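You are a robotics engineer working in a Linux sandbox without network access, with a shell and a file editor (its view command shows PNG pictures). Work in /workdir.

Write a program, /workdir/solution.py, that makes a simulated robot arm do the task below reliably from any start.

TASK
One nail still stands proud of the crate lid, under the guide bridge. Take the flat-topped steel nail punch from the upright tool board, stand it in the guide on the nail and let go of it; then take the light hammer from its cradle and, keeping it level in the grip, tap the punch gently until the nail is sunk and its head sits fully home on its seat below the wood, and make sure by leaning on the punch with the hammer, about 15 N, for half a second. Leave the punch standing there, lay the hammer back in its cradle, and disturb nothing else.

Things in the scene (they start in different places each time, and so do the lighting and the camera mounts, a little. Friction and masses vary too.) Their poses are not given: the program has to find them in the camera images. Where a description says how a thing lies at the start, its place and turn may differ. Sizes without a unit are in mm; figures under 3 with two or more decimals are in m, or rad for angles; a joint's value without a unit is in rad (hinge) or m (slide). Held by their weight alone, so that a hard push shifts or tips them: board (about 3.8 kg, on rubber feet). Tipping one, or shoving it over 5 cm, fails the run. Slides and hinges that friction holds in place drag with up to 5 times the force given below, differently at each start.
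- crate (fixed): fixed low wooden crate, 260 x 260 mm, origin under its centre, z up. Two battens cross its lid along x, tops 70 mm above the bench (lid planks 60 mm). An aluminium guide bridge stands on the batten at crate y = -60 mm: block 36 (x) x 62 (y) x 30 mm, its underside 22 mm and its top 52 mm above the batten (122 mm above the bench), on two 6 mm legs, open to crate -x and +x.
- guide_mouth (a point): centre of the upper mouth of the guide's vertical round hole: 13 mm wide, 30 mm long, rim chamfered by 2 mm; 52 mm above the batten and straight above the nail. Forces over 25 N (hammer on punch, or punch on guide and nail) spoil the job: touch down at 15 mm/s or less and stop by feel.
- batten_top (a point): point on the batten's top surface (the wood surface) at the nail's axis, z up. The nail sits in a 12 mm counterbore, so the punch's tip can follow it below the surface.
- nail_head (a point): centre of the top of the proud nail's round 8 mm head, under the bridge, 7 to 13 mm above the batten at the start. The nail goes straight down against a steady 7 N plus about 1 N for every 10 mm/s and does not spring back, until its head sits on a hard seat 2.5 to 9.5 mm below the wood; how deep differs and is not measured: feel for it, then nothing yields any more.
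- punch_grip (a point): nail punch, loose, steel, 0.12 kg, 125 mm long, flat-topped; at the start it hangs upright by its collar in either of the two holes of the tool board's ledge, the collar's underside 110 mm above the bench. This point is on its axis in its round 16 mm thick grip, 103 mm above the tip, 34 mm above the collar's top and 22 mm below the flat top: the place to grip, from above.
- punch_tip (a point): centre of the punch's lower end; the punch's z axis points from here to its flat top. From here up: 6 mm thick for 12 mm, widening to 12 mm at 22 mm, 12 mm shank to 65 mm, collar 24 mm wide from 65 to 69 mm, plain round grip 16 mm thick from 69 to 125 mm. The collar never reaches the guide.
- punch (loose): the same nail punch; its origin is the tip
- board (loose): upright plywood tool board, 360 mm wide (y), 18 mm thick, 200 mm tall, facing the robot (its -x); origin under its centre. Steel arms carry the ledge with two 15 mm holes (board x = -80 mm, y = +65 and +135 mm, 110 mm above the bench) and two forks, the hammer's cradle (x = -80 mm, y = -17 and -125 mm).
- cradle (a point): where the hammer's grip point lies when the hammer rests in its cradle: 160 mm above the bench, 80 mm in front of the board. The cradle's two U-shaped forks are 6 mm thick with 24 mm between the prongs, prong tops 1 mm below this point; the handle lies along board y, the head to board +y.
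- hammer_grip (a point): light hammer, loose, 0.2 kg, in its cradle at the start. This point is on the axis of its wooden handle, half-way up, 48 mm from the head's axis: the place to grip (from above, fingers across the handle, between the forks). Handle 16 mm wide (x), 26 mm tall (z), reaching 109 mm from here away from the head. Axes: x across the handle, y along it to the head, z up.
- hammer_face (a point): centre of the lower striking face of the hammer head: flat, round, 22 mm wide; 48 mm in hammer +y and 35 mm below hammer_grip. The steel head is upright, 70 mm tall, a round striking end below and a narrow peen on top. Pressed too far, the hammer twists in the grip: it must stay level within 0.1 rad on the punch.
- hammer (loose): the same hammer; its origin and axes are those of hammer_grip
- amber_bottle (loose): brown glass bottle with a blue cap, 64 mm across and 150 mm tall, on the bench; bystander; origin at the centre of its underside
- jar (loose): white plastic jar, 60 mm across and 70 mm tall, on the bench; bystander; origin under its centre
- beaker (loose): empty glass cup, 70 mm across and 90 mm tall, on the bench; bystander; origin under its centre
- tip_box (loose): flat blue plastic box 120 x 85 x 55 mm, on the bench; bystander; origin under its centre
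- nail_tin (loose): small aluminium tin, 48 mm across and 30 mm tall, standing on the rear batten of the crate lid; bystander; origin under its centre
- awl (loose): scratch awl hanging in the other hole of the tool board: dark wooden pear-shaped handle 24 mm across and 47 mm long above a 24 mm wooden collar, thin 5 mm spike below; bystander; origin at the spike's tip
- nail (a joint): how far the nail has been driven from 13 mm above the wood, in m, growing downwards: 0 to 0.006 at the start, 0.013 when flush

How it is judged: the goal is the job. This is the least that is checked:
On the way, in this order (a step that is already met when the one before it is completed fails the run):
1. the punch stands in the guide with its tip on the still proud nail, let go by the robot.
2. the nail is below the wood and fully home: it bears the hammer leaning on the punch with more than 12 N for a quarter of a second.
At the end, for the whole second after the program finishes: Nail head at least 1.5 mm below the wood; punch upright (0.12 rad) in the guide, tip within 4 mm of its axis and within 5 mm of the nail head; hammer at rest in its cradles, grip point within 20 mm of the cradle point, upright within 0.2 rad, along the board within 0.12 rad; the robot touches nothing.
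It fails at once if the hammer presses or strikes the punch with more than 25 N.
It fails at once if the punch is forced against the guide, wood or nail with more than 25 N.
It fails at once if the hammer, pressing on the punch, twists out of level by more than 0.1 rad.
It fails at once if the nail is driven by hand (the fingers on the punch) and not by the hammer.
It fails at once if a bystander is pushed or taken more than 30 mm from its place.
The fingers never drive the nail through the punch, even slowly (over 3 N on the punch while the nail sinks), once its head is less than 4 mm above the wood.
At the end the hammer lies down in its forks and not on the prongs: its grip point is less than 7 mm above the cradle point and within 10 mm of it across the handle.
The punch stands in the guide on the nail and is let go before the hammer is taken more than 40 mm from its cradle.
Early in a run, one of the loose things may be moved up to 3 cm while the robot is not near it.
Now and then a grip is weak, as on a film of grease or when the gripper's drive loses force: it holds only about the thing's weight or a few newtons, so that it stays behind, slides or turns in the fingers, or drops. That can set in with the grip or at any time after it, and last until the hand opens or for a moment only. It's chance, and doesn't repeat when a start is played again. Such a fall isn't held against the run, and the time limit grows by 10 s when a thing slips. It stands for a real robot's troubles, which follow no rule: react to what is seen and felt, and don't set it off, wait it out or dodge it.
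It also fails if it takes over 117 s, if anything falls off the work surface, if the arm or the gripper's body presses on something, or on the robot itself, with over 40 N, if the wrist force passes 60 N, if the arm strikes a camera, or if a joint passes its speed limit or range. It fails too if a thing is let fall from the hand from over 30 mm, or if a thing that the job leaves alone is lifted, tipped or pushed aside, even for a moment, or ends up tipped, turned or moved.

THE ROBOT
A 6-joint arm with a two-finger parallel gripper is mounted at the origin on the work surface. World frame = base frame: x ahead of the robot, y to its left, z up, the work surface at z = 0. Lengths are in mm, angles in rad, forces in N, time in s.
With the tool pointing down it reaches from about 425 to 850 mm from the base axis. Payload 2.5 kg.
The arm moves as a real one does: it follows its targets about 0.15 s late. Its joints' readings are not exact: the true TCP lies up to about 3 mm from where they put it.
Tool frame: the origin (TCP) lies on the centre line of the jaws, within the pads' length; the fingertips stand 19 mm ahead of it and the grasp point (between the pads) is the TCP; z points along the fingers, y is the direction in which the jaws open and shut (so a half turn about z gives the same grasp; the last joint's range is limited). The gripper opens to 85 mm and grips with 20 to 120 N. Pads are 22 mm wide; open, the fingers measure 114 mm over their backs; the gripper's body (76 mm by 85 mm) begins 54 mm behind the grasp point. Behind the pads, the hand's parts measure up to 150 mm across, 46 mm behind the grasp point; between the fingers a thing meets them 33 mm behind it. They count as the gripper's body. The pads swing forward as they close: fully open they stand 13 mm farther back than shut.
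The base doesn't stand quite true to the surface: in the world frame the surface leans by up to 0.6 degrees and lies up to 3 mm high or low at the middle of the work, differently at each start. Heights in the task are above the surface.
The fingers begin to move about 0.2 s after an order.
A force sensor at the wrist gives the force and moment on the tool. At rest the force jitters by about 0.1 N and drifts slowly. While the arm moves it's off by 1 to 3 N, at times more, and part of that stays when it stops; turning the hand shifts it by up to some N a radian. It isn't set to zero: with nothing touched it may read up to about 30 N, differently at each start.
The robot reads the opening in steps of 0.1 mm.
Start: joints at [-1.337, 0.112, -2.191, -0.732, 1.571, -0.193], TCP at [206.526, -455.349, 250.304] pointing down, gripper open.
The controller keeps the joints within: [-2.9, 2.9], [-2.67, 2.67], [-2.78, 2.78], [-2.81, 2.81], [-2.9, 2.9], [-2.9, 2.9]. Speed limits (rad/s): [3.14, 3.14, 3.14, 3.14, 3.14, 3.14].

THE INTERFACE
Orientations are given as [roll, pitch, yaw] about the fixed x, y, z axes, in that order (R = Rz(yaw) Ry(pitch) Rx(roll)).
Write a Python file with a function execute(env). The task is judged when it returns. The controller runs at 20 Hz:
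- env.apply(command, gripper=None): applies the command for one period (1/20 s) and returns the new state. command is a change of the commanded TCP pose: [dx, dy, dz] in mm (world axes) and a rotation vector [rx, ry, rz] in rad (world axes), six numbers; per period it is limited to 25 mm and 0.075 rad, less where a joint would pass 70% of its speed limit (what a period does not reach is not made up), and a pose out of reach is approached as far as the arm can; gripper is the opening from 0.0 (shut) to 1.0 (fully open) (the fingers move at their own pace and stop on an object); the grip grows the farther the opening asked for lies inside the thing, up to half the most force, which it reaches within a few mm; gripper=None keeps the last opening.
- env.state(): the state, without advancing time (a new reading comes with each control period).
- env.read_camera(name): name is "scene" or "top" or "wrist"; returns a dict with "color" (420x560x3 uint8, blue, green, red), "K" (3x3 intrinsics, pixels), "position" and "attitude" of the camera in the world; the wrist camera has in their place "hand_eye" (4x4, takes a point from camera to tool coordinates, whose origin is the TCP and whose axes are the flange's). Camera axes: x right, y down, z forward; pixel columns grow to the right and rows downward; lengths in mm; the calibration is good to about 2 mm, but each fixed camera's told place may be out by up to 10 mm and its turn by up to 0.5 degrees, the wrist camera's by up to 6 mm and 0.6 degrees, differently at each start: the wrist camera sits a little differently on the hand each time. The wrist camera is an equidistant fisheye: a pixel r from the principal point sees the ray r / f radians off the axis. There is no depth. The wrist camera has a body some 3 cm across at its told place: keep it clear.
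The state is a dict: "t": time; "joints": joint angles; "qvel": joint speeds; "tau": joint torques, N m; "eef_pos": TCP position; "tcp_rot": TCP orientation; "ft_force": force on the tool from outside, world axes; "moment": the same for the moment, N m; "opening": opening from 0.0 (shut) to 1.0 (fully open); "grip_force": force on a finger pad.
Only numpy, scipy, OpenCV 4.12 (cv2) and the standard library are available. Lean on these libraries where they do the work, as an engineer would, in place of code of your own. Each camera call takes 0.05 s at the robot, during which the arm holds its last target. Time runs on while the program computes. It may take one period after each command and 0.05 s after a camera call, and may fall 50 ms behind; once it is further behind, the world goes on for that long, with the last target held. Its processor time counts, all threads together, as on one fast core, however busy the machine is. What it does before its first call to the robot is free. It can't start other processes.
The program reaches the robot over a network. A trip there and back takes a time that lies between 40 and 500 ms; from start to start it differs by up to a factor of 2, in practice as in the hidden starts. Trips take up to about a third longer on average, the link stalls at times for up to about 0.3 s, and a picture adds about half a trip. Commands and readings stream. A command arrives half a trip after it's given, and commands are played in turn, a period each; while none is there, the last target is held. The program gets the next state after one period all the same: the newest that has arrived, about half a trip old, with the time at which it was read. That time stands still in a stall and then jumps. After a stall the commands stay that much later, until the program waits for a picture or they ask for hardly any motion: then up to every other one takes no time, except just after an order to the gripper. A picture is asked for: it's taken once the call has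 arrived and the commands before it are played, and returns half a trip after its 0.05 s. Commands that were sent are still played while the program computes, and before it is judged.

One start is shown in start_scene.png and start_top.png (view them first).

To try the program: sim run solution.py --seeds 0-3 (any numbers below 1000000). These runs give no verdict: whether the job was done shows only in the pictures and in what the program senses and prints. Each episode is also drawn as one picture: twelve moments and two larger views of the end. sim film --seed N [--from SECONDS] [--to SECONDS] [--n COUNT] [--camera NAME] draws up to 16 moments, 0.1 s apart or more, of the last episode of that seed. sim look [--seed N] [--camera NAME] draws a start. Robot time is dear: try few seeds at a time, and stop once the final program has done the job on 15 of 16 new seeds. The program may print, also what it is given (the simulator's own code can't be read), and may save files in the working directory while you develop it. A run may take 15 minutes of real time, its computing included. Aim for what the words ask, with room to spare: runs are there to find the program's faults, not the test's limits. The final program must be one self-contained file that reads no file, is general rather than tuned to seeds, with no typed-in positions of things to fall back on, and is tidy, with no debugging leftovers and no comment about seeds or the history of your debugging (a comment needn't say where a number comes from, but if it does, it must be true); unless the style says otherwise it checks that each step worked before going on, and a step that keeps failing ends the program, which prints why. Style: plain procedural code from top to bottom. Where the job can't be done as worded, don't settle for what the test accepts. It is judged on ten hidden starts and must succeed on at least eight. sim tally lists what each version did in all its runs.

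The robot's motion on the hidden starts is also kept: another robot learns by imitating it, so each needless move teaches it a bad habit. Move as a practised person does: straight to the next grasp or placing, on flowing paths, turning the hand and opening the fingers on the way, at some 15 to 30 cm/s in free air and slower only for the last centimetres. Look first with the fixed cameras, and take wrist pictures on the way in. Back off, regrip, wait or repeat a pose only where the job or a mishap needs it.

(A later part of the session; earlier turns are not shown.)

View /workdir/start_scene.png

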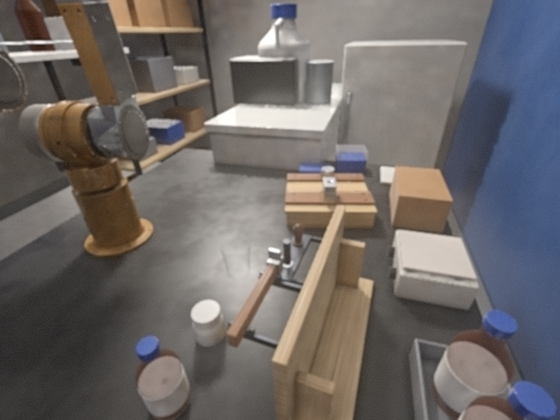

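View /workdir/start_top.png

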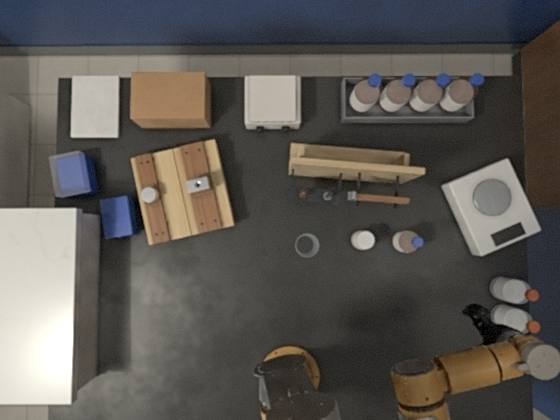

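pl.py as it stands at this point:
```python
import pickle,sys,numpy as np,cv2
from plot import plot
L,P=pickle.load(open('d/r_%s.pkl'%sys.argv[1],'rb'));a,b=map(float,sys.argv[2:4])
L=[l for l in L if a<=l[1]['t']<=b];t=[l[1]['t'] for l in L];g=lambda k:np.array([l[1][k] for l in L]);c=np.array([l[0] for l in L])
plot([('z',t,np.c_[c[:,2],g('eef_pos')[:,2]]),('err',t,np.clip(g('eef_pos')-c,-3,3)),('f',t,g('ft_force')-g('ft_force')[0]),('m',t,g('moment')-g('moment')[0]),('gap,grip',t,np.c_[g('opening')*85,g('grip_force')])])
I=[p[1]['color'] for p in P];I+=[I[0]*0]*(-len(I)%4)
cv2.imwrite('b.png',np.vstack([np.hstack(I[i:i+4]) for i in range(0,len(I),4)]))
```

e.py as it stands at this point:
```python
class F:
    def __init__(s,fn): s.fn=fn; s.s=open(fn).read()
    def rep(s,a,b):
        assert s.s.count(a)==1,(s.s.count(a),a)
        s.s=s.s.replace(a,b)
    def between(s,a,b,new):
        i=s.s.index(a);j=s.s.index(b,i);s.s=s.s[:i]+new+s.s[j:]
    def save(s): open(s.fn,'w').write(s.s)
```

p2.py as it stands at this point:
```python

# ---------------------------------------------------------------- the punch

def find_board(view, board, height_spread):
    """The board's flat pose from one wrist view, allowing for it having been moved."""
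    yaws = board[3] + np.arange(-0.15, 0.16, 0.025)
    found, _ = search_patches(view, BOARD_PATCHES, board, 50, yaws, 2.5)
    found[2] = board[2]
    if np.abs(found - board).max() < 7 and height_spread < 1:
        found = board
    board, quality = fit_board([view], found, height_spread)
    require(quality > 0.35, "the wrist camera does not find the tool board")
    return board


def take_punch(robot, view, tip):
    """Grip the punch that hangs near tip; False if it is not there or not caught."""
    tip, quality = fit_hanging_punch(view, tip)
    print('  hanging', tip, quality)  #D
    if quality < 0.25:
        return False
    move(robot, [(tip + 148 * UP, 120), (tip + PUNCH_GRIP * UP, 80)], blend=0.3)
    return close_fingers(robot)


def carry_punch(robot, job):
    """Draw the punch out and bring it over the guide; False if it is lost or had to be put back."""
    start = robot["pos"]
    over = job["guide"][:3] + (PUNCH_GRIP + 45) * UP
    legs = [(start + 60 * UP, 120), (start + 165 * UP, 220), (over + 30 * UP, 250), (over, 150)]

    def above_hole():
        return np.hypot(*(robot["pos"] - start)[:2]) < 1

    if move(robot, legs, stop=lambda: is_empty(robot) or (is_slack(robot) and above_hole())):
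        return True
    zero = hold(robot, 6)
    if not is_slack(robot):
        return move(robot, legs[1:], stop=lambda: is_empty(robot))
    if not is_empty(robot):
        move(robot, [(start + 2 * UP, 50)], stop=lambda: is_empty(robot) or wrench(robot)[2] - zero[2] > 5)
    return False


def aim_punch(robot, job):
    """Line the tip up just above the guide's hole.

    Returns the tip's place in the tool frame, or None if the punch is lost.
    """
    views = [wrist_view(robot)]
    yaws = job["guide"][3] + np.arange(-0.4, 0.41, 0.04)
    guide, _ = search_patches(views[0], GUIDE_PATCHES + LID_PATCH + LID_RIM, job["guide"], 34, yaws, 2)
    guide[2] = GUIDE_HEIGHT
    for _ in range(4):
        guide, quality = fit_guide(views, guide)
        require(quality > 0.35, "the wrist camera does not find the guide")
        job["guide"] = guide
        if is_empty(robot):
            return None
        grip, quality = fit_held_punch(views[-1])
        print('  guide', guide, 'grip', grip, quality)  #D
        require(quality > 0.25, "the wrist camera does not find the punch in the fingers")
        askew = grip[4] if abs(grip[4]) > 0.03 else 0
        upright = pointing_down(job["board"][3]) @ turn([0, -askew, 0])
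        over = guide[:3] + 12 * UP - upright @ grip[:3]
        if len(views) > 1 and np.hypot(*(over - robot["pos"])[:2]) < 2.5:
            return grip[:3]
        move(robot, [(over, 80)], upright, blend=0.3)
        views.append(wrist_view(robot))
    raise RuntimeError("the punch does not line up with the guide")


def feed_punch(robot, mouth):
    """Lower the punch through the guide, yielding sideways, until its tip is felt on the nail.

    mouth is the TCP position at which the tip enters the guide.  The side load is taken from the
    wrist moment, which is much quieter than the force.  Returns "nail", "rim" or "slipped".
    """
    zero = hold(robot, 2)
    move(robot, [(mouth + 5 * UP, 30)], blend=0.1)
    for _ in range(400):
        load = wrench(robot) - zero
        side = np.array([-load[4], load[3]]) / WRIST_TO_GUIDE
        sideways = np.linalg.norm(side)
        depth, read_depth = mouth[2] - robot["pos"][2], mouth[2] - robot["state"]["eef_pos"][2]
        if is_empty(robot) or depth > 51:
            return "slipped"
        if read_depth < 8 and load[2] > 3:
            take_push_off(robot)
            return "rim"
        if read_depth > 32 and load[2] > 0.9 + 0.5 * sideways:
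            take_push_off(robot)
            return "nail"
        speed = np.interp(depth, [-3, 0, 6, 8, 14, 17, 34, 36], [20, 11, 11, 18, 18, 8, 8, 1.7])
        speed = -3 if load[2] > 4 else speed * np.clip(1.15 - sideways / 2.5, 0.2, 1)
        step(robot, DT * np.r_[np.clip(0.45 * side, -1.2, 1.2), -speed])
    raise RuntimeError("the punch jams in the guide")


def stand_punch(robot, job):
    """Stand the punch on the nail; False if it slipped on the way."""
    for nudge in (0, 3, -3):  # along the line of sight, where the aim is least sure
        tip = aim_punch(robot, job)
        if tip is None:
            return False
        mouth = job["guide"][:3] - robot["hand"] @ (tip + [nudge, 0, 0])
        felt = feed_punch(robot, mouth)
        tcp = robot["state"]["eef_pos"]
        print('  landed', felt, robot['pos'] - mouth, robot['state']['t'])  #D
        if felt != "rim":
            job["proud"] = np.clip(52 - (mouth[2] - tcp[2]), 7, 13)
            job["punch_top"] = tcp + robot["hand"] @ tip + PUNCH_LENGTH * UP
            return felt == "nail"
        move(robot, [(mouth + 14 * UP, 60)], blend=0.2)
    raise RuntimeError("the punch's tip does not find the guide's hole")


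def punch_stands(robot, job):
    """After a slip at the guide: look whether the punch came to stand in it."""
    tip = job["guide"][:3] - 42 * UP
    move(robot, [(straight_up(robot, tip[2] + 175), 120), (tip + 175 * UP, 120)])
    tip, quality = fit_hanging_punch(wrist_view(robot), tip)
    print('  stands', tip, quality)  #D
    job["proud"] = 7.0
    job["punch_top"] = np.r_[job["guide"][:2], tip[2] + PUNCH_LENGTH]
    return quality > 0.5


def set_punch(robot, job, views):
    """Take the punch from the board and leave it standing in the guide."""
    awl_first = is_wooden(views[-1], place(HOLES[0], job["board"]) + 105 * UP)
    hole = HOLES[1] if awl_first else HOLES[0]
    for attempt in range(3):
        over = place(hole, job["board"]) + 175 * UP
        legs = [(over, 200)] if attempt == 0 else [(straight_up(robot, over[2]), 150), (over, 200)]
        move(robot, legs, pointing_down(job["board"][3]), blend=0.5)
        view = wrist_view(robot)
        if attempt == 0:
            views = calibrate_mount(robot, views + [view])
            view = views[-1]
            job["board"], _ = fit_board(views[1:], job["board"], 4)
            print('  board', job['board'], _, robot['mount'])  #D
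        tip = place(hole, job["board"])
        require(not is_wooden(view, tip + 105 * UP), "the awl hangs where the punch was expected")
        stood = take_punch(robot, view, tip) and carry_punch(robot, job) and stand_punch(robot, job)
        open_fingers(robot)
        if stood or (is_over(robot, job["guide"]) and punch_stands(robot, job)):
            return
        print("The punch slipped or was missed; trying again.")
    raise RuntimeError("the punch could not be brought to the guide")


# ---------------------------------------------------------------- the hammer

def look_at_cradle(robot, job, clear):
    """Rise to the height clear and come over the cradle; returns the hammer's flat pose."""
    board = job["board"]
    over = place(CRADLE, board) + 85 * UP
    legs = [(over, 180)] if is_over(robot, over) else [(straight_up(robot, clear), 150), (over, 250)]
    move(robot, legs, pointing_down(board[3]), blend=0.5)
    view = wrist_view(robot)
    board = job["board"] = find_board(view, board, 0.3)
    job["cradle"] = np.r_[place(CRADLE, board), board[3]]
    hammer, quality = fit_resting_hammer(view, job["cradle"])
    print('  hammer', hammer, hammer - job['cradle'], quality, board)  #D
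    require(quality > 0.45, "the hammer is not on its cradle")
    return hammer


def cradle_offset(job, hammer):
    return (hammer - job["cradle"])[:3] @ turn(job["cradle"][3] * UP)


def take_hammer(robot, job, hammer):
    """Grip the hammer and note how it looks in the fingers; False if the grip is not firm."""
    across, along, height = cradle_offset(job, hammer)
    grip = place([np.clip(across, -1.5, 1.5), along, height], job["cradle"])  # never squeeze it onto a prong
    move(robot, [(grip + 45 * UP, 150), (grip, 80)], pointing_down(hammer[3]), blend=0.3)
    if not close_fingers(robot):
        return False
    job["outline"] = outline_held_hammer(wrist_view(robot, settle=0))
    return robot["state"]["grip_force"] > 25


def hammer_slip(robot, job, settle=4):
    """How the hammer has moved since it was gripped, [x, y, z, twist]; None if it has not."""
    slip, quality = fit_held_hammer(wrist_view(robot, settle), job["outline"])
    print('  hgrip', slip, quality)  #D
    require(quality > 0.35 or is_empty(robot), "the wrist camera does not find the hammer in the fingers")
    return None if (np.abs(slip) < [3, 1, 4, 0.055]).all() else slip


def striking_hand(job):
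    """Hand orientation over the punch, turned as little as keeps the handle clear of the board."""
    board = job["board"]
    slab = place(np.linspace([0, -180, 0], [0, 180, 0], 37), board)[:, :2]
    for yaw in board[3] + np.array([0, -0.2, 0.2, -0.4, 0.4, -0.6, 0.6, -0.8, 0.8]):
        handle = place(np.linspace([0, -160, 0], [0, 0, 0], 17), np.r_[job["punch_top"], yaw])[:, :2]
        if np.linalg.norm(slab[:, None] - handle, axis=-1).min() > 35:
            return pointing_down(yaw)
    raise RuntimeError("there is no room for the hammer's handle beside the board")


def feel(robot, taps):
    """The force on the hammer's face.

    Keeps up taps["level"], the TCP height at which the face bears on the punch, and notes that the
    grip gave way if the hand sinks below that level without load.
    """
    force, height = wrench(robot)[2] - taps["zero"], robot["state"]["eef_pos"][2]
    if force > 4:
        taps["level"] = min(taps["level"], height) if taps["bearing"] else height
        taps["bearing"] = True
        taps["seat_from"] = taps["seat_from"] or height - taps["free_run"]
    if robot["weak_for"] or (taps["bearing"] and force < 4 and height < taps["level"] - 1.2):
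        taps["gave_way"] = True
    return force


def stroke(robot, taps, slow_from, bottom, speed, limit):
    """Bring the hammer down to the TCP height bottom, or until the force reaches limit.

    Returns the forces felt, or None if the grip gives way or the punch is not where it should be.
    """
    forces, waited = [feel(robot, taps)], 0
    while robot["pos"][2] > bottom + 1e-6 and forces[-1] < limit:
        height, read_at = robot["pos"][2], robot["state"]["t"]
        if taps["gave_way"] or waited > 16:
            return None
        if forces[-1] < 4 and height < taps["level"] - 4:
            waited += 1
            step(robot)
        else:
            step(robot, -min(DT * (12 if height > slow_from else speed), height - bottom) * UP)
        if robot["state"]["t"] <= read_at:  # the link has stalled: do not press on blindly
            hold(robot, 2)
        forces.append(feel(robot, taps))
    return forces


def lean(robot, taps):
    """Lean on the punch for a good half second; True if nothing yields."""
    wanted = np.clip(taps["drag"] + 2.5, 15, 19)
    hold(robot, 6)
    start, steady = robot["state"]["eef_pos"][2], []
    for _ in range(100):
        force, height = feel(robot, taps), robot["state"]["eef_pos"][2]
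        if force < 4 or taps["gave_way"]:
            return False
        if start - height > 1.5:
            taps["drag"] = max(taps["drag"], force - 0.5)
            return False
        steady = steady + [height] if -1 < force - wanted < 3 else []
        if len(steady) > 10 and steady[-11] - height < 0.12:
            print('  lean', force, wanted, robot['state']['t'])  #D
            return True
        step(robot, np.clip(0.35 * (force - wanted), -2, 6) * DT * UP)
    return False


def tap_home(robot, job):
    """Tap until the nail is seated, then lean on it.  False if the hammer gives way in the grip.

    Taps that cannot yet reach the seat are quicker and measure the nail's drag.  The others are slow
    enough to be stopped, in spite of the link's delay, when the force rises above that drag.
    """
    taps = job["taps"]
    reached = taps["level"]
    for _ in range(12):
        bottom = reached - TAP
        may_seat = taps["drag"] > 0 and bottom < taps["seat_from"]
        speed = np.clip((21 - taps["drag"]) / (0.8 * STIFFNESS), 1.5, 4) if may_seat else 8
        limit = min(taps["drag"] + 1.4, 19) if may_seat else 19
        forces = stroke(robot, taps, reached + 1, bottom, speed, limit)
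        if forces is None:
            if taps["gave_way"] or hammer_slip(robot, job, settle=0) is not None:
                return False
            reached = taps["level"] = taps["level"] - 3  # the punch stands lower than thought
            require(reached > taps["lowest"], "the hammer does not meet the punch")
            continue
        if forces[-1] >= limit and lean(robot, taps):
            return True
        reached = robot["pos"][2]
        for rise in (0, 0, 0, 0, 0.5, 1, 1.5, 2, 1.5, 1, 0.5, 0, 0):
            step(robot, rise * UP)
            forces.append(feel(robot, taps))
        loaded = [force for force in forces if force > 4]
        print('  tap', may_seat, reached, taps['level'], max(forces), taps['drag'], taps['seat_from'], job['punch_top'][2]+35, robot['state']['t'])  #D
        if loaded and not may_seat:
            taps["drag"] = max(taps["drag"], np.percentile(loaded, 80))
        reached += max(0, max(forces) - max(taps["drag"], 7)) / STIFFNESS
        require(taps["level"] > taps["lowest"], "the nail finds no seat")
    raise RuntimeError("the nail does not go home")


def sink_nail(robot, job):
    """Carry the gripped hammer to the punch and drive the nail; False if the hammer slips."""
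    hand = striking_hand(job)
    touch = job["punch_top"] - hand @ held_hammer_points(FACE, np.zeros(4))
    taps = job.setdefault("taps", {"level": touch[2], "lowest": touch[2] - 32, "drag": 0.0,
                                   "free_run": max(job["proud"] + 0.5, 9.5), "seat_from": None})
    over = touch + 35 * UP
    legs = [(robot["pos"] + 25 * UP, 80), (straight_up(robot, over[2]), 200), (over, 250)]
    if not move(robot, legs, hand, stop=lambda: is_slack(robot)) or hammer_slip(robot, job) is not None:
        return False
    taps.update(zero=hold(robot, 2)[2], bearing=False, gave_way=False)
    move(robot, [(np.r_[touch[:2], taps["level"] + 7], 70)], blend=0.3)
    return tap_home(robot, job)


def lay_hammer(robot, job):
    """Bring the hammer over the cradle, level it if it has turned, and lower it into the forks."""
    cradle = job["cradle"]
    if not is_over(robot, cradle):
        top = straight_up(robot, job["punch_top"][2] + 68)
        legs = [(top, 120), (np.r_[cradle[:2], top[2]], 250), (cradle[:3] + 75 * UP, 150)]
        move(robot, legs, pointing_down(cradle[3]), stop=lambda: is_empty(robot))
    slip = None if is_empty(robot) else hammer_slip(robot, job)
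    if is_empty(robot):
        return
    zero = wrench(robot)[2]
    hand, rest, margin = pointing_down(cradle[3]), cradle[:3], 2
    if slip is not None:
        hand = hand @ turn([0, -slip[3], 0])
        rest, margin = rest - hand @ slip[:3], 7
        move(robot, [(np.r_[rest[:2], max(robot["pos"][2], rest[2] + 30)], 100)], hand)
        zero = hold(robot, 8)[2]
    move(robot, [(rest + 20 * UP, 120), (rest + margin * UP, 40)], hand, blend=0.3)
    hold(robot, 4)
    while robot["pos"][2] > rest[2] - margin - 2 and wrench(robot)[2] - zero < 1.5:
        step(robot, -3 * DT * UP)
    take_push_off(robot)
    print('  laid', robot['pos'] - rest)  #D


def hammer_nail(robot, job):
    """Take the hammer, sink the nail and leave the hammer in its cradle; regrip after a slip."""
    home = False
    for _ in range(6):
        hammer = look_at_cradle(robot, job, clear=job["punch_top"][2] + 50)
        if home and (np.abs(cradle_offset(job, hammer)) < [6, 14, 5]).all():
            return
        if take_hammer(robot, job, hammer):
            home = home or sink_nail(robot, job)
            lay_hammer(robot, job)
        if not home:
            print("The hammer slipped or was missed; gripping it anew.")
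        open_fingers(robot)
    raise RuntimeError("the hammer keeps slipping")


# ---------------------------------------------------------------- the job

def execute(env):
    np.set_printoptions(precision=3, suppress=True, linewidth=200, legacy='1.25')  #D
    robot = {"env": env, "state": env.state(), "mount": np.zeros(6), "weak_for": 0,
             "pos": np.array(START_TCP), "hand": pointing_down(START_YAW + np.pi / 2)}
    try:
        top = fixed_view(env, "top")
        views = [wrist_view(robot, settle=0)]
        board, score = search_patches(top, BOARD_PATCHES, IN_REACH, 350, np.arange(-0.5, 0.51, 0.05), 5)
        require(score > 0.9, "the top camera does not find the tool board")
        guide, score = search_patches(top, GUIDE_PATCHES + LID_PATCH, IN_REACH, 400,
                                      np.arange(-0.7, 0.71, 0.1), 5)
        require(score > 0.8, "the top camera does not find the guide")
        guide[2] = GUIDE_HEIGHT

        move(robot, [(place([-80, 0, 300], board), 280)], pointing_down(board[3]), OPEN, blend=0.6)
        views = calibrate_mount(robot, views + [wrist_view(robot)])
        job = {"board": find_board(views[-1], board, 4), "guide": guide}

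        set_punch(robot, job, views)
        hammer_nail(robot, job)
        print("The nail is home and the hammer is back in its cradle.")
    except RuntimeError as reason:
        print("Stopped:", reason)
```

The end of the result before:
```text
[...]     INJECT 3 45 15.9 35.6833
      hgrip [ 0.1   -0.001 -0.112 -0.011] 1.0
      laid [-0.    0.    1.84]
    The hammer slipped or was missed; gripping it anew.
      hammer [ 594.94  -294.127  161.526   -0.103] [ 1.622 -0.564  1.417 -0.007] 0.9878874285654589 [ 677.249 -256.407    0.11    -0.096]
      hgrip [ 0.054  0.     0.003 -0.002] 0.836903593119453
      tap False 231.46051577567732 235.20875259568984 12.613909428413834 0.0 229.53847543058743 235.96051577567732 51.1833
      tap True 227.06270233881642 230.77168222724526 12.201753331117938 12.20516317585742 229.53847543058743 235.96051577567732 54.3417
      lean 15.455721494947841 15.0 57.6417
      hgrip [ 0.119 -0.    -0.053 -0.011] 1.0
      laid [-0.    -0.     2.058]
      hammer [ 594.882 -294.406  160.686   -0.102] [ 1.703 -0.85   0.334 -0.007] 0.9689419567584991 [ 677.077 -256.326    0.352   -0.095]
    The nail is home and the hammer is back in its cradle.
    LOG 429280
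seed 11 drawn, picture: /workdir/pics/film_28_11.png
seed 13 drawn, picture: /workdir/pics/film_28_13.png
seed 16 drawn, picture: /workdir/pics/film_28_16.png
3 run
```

```bash
cd /workdir; python3 pl.py 419136 28 52
```

View /workdir/a.png

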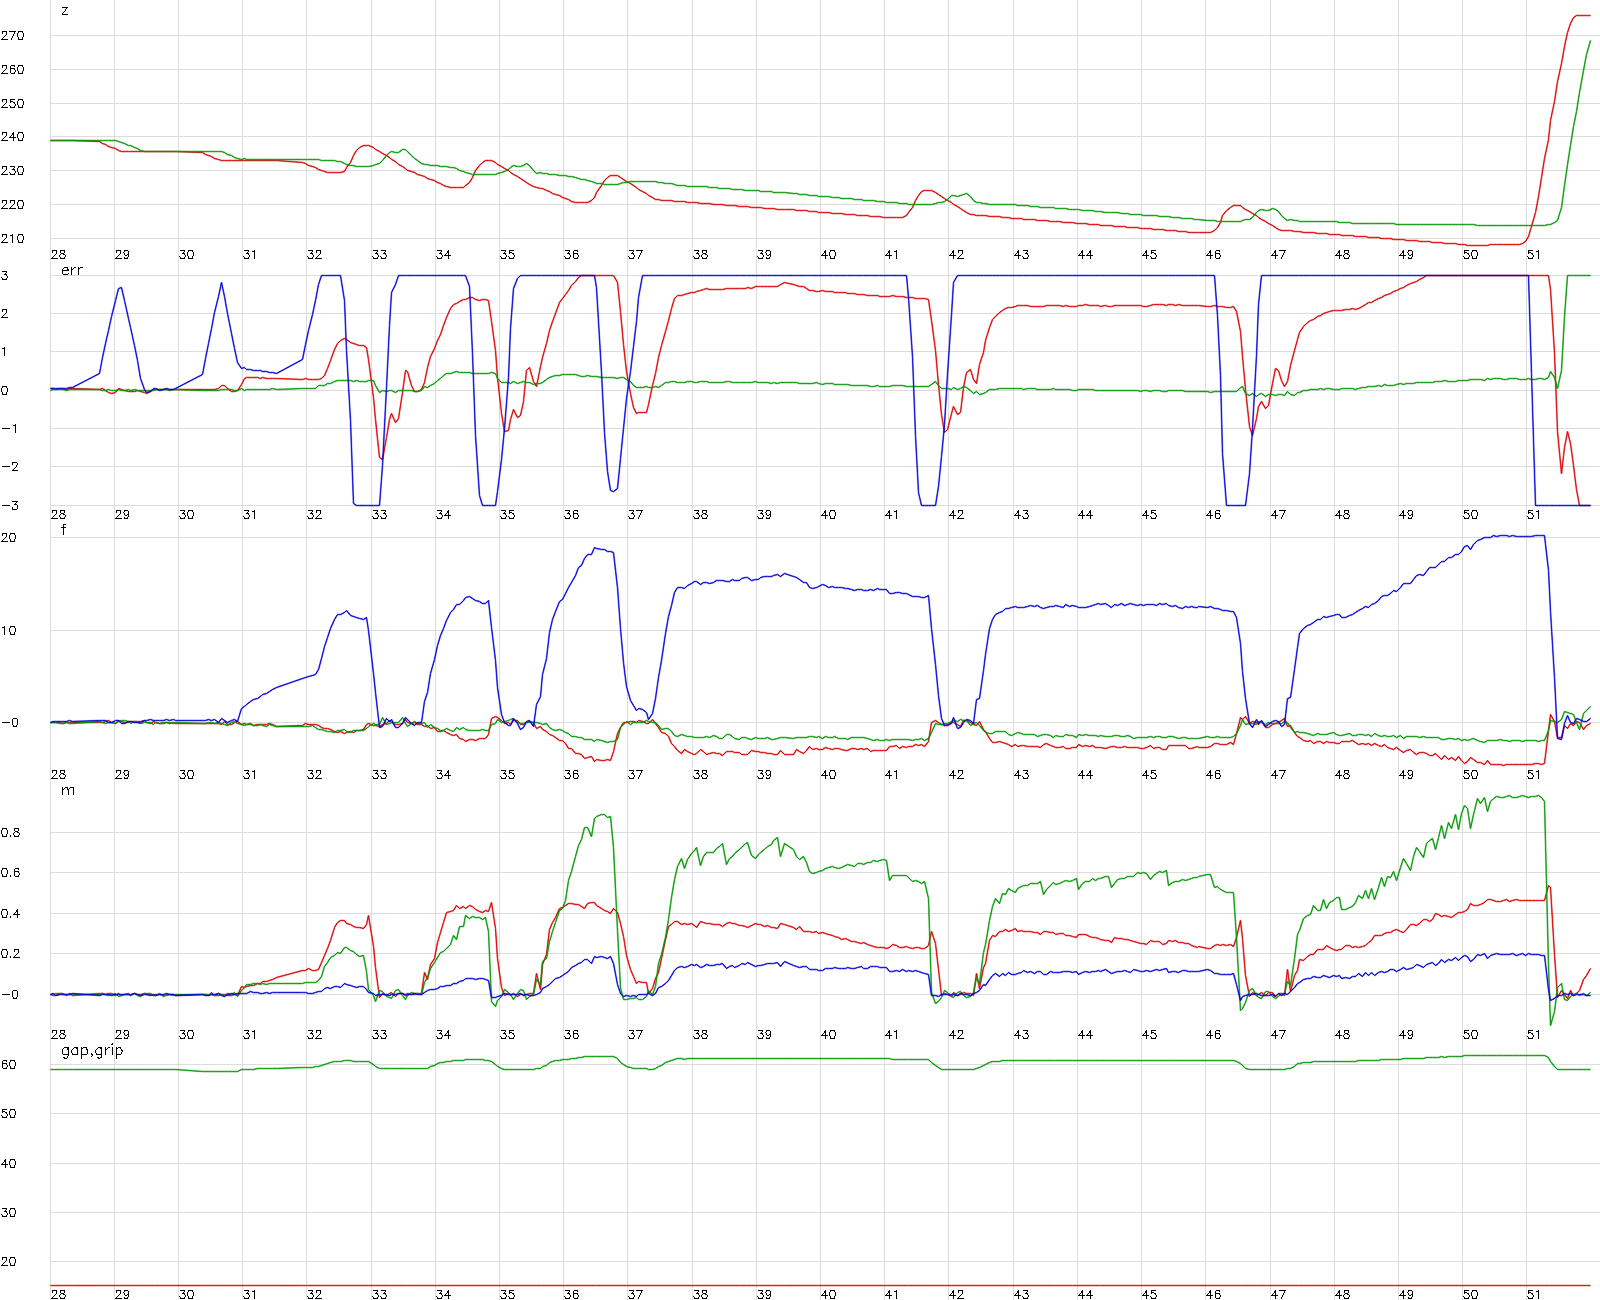

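```bash
cd /workdir; cat > t9.py <<'E'
import pickle,glob,numpy as np,cv2,sys
I=np.full((800,1200,3),255,'u1');rng=np.random.default_rng(1)
for f in sys.argv[1:] or sorted(glob.glob('d/r_*')):
    L,P=pickle.load(open(f,'rb'));g=lambda k:np.array([l[1][k] for l in L]);c=np.array([l[0] for l in L]);F=g('ft_force');e=g('eef_pos');t=g('t')
    m=np.where((t>28)&(F[:,2]-np.median(F[:,2])>6)&(c[:,2]>200))[0]
    if len(m)<20: continue
    z=np.median(F[m[0]-25:m[0]-10],0);F=F-z;rad=c[m[0],:2]/np.hypot(*c[m[0],:2]);col=rng.integers(0,220,3).tolist()
    mm=[i for i in m if -4.5<(e[i+2,2]-e[i-2,2])/.2<-1.2 and np.ptp(F[i-3:i+4,2])<1]
    if not mm: continue
    for i in mm: cv2.circle(I,(int(1000+F[i,:2]@rad*200),int(800-F[i,2]*38)),2,col,-1)
    print(f,round(np.hypot(*c[m[0],:2])),np.median(F[mm,2]).round(1),np.median(F[mm,:2]@rad).round(1),np.median(F[mm,:2]@[-rad[1],rad[0]]).round(1),np.median((e-c)[mm,:2]@rad).round(2),np.median((e-c)[mm,2]).round(2))
for k in range(6,21,2): cv2.line(I,(0,800-k*38),(1200,800-k*38),(200,)*3);cv2.putText(I,str(k),(0,800-k*38),0,.5,0)
for k in range(-4,1): cv2.line(I,(1000+k*200,0),(1000+k*200,800),(200,)*3);cv2.putText(I,str(k),(1000+k*200,20),0,.5,0)
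cv2.imwrite('a.png',I)
E
python3 t9.py
```

View /workdir/a.png

```text
d/r_407160.pkl 514 11.5 -1.8 -0.2 1.9 3.86
d/r_419136.pkl 576 11.2 -2.8 -0.8 2.18 3.98
d/r_426650.pkl 557 11.4 -1.3 -0.1 2.07 4.22
d/r_426669.pkl 588 11.3 -1.0 -0.3 2.12 4.25
d/r_428496.pkl 520 13.0 -2.8 -0.5 2.08 3.81
d/r_429280.pkl 631 11.9 -1.9 -0.1 2.17 4.68
d/r_429532.pkl 548 11.0 -0.5 -0.2 2.09 3.84
d/r_429948.pkl 538 11.5 -1.8 -0.1 1.54 3.46
d/r_432045.pkl 548 11.6 -1.7 -0.0 1.99 4.13
d/r_440851.pkl 548 11.6 -1.8 -0.2 2.04 4.22
d/r_455640.pkl 581 12.0 -2.0 -0.3 2.05 4.04
d/r_461037.pkl 494 11.9 -1.9 0.3 2.08 3.95
d/r_465197.pkl 492 10.9 -0.3 -0.0 2.11 3.66
```

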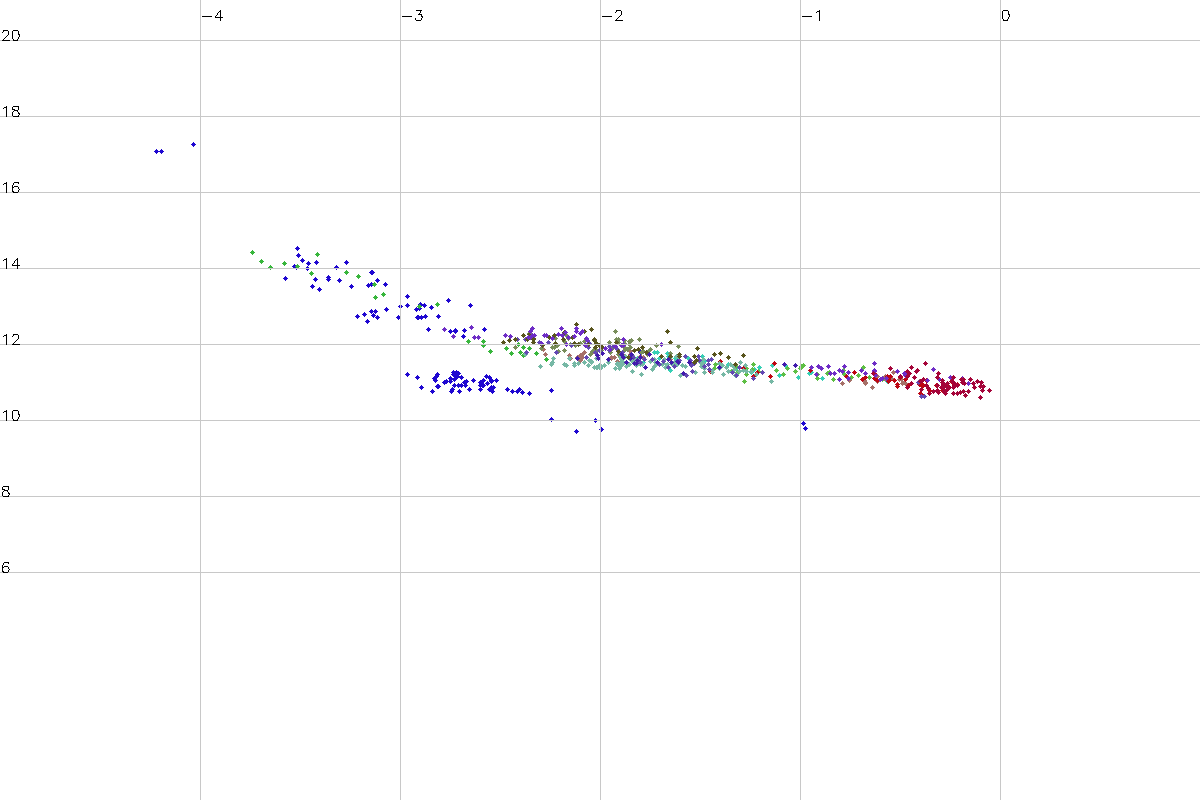

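```bash
cd /workdir; python3 - <<'E'
from e import F
f=F('p2.py')
f.rep("def stroke(",'''def press(robot, taps, rise):
    """One period of moving the hammer up or down over the punch.

    Under load the arm springs away from its base, and a punch dragged along binds in its guide.
    So the target is drawn in as the load builds, and trimmed by the side force that remains.
    """
    load = wrench(robot) - taps["zero"]
    trim = taps["trim"] + 0.35 * DT * load[:2] if load[2] > 4 else 0.8 * taps["trim"]
    taps["trim"] = np.clip(trim, -2, 2)
    sprung = np.clip(taps["level"] + 1 - robot["pos"][2] - rise, 0, 4.2)
    aim = taps["aim"] * (1 - 0.45 * sprung / np.linalg.norm(taps["aim"])) + taps["trim"]
    step(robot, np.r_[np.clip(aim - robot["pos"][:2], -0.8, 0.8), rise])


def stroke(''')
f.rep('wrench(robot)[2] - taps["zero"], robot','(wrench(robot) - taps["zero"])[2], robot')
f.rep('''            waited += 1
            step(robot)
        else:
            step(robot, -min(DT * (12 if height > slow_from else speed), height - bottom) * UP)''','''            waited += 1
            press(robot, taps, 0)
        else:
            press(robot, taps, -min(DT * (12 if height > slow_from else speed), height - bottom))''')
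f.rep('''    hold(robot, 6)
    start, steady''','''    for _ in range(6):
        press(robot, taps, 0)
    start, steady''')
f.rep('''        if len(steady) > 10 and steady[-11] - height < 0.12:
            print('  lean', force, wanted,''','''        sideways = np.linalg.norm((wrench(robot) - taps["zero"])[:2])
        if len(steady) > 10 and steady[-11] - height < 0.12 and sideways < 2:
            print('  lean', force, wanted, sideways, height, taps['seat_from']+taps['free_run']-height,''')
f.rep("step(robot, np.clip(0.35 * (force - wanted), -2, 6) * DT * UP)","press(robot, taps, np.clip(0.35 * (force - wanted), -2, 6) * DT)")
f.rep("            step(robot, rise * UP)\n","            press(robot, taps, rise)\n")
f.rep("taps.update(zero=hold(robot, 2)[2], bearing","taps.update(zero=hold(robot, 2), aim=touch[:2], trim=np.zeros(2), bearing")
f.rep("along, height], job[\"cradle\"])  # never squeeze it onto a prong","along, height * (height > 5)], job[\"cradle\"])")
f.rep("    grip = place([np.clip(across","    # Keep near the forks' middle, so that the fingers never squeeze the handle onto a prong.\n    grip = place([np.clip(across")
f.rep("find_board(view, board, 0.3)","find_board(view, board, 0.2)")
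f.rep("        if is_empty(robot) or depth > 51:","        if is_slack(robot) and read_depth > 24 or is_empty(robot) or depth > 51:")
f.save()
E
cat p1.py p2.py wrap.py > dev.py; sim run dev.py --seeds 6,12,14,17,18,19 | grep -v drawn
```

```text
seed 6: ran (57.66 s, 0.81 s of it while the program computed)
  peaks (forces smoothed over 0.04 s; joint_speed as a share of its limit): {'wrist_N': 15.8, 'joint_speed': 0.33}
  printed:
      board [ 543.732 -187.649   -3.609   -0.131] 0.7609350996455927 [-1.05  -2.273  7.859 -0.     0.002  0.004]
      hanging [ 470.395 -110.41    41.355] 0.6350218596912566
    The punch slipped or was missed; trying again.
      hanging [ 471.555 -110.309   41.634] 0.7302228311697642
      guide [520.365 124.73  120.726  -0.057] grip [  0.976  -0.412 105.756  -0.003   0.004] 0.7207873988151551
      guide [520.305 124.628 120.871  -0.058] grip [  1.178  -0.494 105.811  -0.002   0.005] 0.697364729642868
      landed nail [ -0.026   0.156 -46.588] 28.4417
      hammer [ 457.854 -223.928  156.741   -0.136] [-0.168 -1.368  0.227 -0.005] 0.6363636363636364 [ 543.212 -188.391   -3.486   -0.131]
      hgrip [0.188 0.012 1.376 0.014] 0.905077808043536
      tap False 229.7572712192673 232.5152498815907 11.911598662240308 0.0 225.23296565395813 234.2572712192673 40.2583
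      tap False 225.34873318991194 228.16220613119827 12.420080857975783 11.545750779661738 225.23296565395813 234.2572712192673 42.3167
      tap True 220.97433312819948 223.76476385840027 10.954170820059709 11.917681104825682 225.23296565395813 234.2572712192673 45.525
      lean 17.362328029679205 15.0 1.9328410025785963 221.70067132471326 13.032294329244877 48.575
      hgrip [ 0.23   0.003  0.299 -0.011] 0.8690767393392675
      laid [0.    0.    0.531]
      hammer [ 459.627 -222.627  156.558   -0.137] [ 1.526 -0.572 -0.005 -0.005] 0.6320633834058588 [ 543.329 -187.98    -3.437   -0.132]
    The nail is home and the hammer is back in its cradle.
    LOG 463754
seed 12: ran (50.79 s, 0.83 s of it while the program computed)
  peaks (forces smoothed over 0.04 s; joint_speed as a share of its limit): {'wrist_N': 15.93, 'joint_speed': 0.31}
  printed:
      board [ 547.262 -119.862   -1.562   -0.145] 0.8311267269068751 [-2.969 -0.751  7.109 -0.003 -0.001 -0.   ]
      hanging [477.395 -42.99   43.274] 0.6055034768013727
      guide [488.158 245.145 118.829  -0.157] grip [ -0.187  -0.457 105.254  -0.004  -0.007] 0.5897684407234192
      guide [488.037 245.134 118.988  -0.157] grip [  0.793  -0.021 105.327  -0.008  -0.002] 0.6783268737792969
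      landed nail [  0.031  -0.361 -43.797] 21.1583
      hammer [ 461.448 -153.241  159.422   -0.146] [-0.629 -0.778  0.982 -0.004] 0.9545454545454546 [ 547.61  -119.161   -1.56    -0.141]
      hgrip [0.126 0.004 0.482 0.005] 0.7384236910763908
      tap False 230.70314126336 233.4295628479965 11.89991344524935 0.0 225.95483770132878 235.20314126336 32.7917
      tap False 226.28487703470086 229.1511140891087 11.687624939061088 11.572970359886021 225.95483770132878 235.20314126336 34.7333
      tap True 221.81354067949462 224.80797687642092 11.77985403008746 11.572970359886021 225.95483770132878 235.20314126336 37.7917
      lean 14.563293903676582 15.0 0.4062795336449577 221.86778571492687 13.587051986401917 41.925
      hgrip [0.073 0.003 0.334 0.001] 1.0
      laid [ 0.    -0.     0.525]
      hammer [ 463.629 -152.626  159.828   -0.146] [ 1.337 -0.67   1.363 -0.002] 0.9774746298789978 [ 547.936 -118.938   -1.535   -0.144]
    The nail is home and the hammer is back in its cradle.
    LOG 428496
seed 14: ran (50.78 s, 0.84 s of it while the program computed)
  peaks (forces smoothed over 0.04 s; joint_speed as a share of its limit): {'wrist_N': 13.97, 'joint_speed': 0.26}
  printed:
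      board [ 636.863 -259.425   -3.368    0.082] 0.8069814109318966 [ 1.69  -2.438  4.643 -0.003  0.     0.003]
      hanging [ 545.125 -127.924   41.286] 0.8396425247192383
      guide [557.48  164.492 118.239   0.181] grip [  1.16   -0.324 105.32   -0.005   0.004] 0.7802191138267517
      guide [555.831 164.192 118.403   0.182] grip [  1.64   -0.32  105.399  -0.006   0.008] 0.7509453916549682
      landed nail [  0.889  -0.012 -45.034] 22.4
      hammer [ 557.34  -304.761  157.859    0.076] [-2.402  3.915  0.99  -0.   ] 0.8636363636363636 [ 636.053 -257.671   -3.131    0.077]
      hgrip [0.081 0.006 0.629 0.003] 0.7146996224627775
      tap False 228.8587773635344 231.87471712077294 11.344881948940351 0.0 224.35731016004453 233.3587773635344 34.3917
      tap False 224.40726172970795 227.6212950087715 11.722903967443026 11.150944484246102 224.35731016004453 233.3587773635344 36.3417
      tap True 219.9294570312062 223.29152488674237 11.242323135073818 11.634122761450017 224.35731016004453 233.3587773635344 39.4333
      lean 15.518948114110744 15.0 0.6665291516988978 223.09279127223505 10.764518887809487 41.6833
      hgrip [ 0.038  0.001  0.119 -0.002] 0.9667101256987628
      laid [-0.     0.     0.643]
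      hammer [ 561.475 -308.843  157.974    0.073] [ 1.458 -0.126  0.844 -0.004] 0.9090909090909091 [ 636.344 -257.735   -2.871    0.076]
    The nail is home and the hammer is back in its cradle.
    LOG 444038
seed 17: ran (52.01 s, 0.84 s of it while the program computed)
  peaks (forces smoothed over 0.04 s; joint_speed as a share of its limit): {'wrist_N': 15.5, 'joint_speed': 0.29}
  printed:
      board [ 624.419 -260.704   -6.109   -0.072] 0.8092422847236905 [-4.919  0.859  7.043  0.006  0.002 -0.001]
      hanging [ 548.137 -187.831   38.125] 0.769374247108187
      guide [560.26   61.826 119.042  -0.068] grip [  0.112  -0.756 104.936   0.002   0.003] 0.7047290396690369
      guide [560.239  61.912 119.244  -0.067] grip [  0.427  -0.497 105.5    -0.005   0.003] 0.6033010935783386
      landed nail [ -0.049   0.269 -46.8  ] 22.7
      hammer [ 540.912 -298.998  154.655   -0.073] [ 0.06   1.016  0.659 -0.002] 0.9458731304515492 [ 623.876 -260.872   -6.004   -0.072]
      hgrip [0.33  0.015 1.759 0.015] 0.8811328691594741
      tap False 227.94625700151076 231.07891814911332 11.987315958995675 0.0 224.98907399081557 232.44625700151076 34.0167
      tap True 223.53819517393904 226.84138174902608 11.857037230313518 11.619563269282562 224.98907399081557 232.44625700151076 37.05
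      tap True 219.09756366419677 222.39790717777493 11.843351025470357 11.619563269282562 224.98907399081557 232.44625700151076 40.1167
      lean 16.69284312296515 15.0 1.8238969813225132 220.06556286677605 14.423511124039521 43.0083
      hgrip [0.896 0.01  0.929 0.   ] 0.8557513917193693
      laid [ 0.    -0.     0.609]
      hammer [ 541.989 -301.812  154.744   -0.078] [ 1.735 -2.738  0.572 -0.003] 0.9858649969100952 [ 623.373 -260.137   -5.829   -0.074]
    The nail is home and the hammer is back in its cradle.
    LOG 452255
seed 18: ran (58.68 s, 0.62 s of it while the program computed)
  peaks (forces smoothed over 0.04 s; joint_speed as a share of its limit): {'wrist_N': 11.51, 'joint_speed': 0.29}
  printed:
      board [ 584.396 -189.426   -3.858   -0.053] 0.8072876862504266 [ 2.116 -1.553  7.791  0.002  0.001 -0.002]
      hanging [ 506.219 -118.672   40.698] 0.707522471745809
      guide [473.494 141.713 120.192  -0.206] grip [  0.843  -0.4   103.696  -0.001   0.005] 0.6884730112552643
      guide [473.316 141.706 120.382  -0.206] grip [  0.607  -0.443 104.93   -0.004   0.002] 0.7292169332504272
      landed nail [  0.075   0.119 -43.42 ] 21.2917
      hammer [ 501.353 -226.287  157.599   -0.054] [-0.534  4.501  1.278  0.   ] 0.9545454545454546 [ 584.225 -190.224   -3.679   -0.055]
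      hgrip [0.171 0.008 0.871 0.004] 0.8740569791373085
      tap False 232.43484947892512 234.36318658123827 9.33673564019308 0.0 228.158031737994 236.93484947892512 32.9417
      tap True 228.01598081806748 229.7940216508336 8.893163909866377 9.012210283623615 228.158031737994 236.93484947892512 35.6
      tap True 223.51598081806748 225.0356295489389 8.916395486563301 9.012210283623615 228.158031737994 236.93484947892512 38.3
      tap True 219.01598081806748 221.6974073792135 13.408294409392056 9.012210283623615 228.158031737994 236.93484947892512 40.9917
      tap True 227.01598081806748 221.6974073792135 13.090666621617892 9.012210283623615 228.158031737994 236.93484947892512 41.9417
      tap True 223.53559490256603 221.6974073792135 0.6100851781402998 9.012210283623615 228.158031737994 236.93484947892512 44.6
      tap True 219.03559490256603 221.6974073792135 12.427234907763184 9.012210283623615 228.158031737994 236.93484947892512 47.275
      tap True 227.03559490256603 221.6974073792135 12.427234907763184 9.012210283623615 228.158031737994 236.93484947892512 48.2417
      tap True 223.38935105860094 221.6974073792135 0.3799105563099554 9.012210283623615 228.158031737994 236.93484947892512 50.8833
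      tap True 218.88935105860094 221.68707384424724 12.78605370806009 9.012210283623615 228.158031737994 236.93484947892512 53.6
      tap True 226.88935105860094 221.68707384424724 12.78605370806009 9.012210283623615 228.158031737994 236.93484947892512 54.55
      tap True 223.33281191471005 221.68707384424724 0.31815400520823567 9.012210283623615 228.158031737994 236.93484947892512 57.0917
    Stopped: the nail does not go home
    LOG 430496
seed 19: ran (52.53 s, 0.9 s of it while the program computed)
  peaks (forces smoothed over 0.04 s; joint_speed as a share of its limit): {'wrist_N': 16.38, 'joint_speed': 0.26}
  printed:
      board [ 562.457 -239.668   -7.716    0.124] 0.8182679144775167 [0.264 2.716 3.068 0.003 0.001 0.001]
      hanging [ 471.42  -183.132   36.866] 0.5445193847020467
      guide [521.862  80.4   118.749  -0.223] grip [  0.532  -1.073 104.311   0.001   0.007] 0.6137922620773315
      guide [521.696  80.407 118.883  -0.223] grip [  1.238  -0.768 104.252  -0.001   0.012] 0.5838465559482574
      landed nail [ -0.      0.018 -44.68 ] 21.8583
      hammer [ 486.347 -294.179  153.212    0.128] [-1.596  0.486  0.755  0.002] 0.8394366340203718 [ 561.671 -239.992   -7.544    0.126]
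      hgrip [ 0.181  0.002  0.204 -0.001] 0.8588181488654193
      tap False 229.67981350266814 232.48494767775418 11.803060210835483 0.0 224.95068321282506 234.17981350266814 33.5917
      tap False 225.3106837921649 228.31275739745868 11.960239383352082 11.279579052848472 224.95068321282506 234.17981350266814 35.5417
      tap True 220.92582092151753 223.91324920836053 11.319348782196737 11.499690865941513 224.95068321282506 234.17981350266814 38.5417
      lean 17.93043397971573 15.0 1.9438420230342475 222.08546566313188 12.36521754969317 41.5333
      hgrip [ 0.837  0.002  0.123 -0.057] 0.6459279410979327
      laid [0.    0.    2.118]
      hammer [ 489.678 -294.362  153.307    0.113] [ 0.557  1.685  0.774 -0.014] 0.8782067705284465 [ 562.793 -241.299   -7.467    0.127]
    The nail is home and the hammer is back in its cradle.
    LOG 447688
6 run
```

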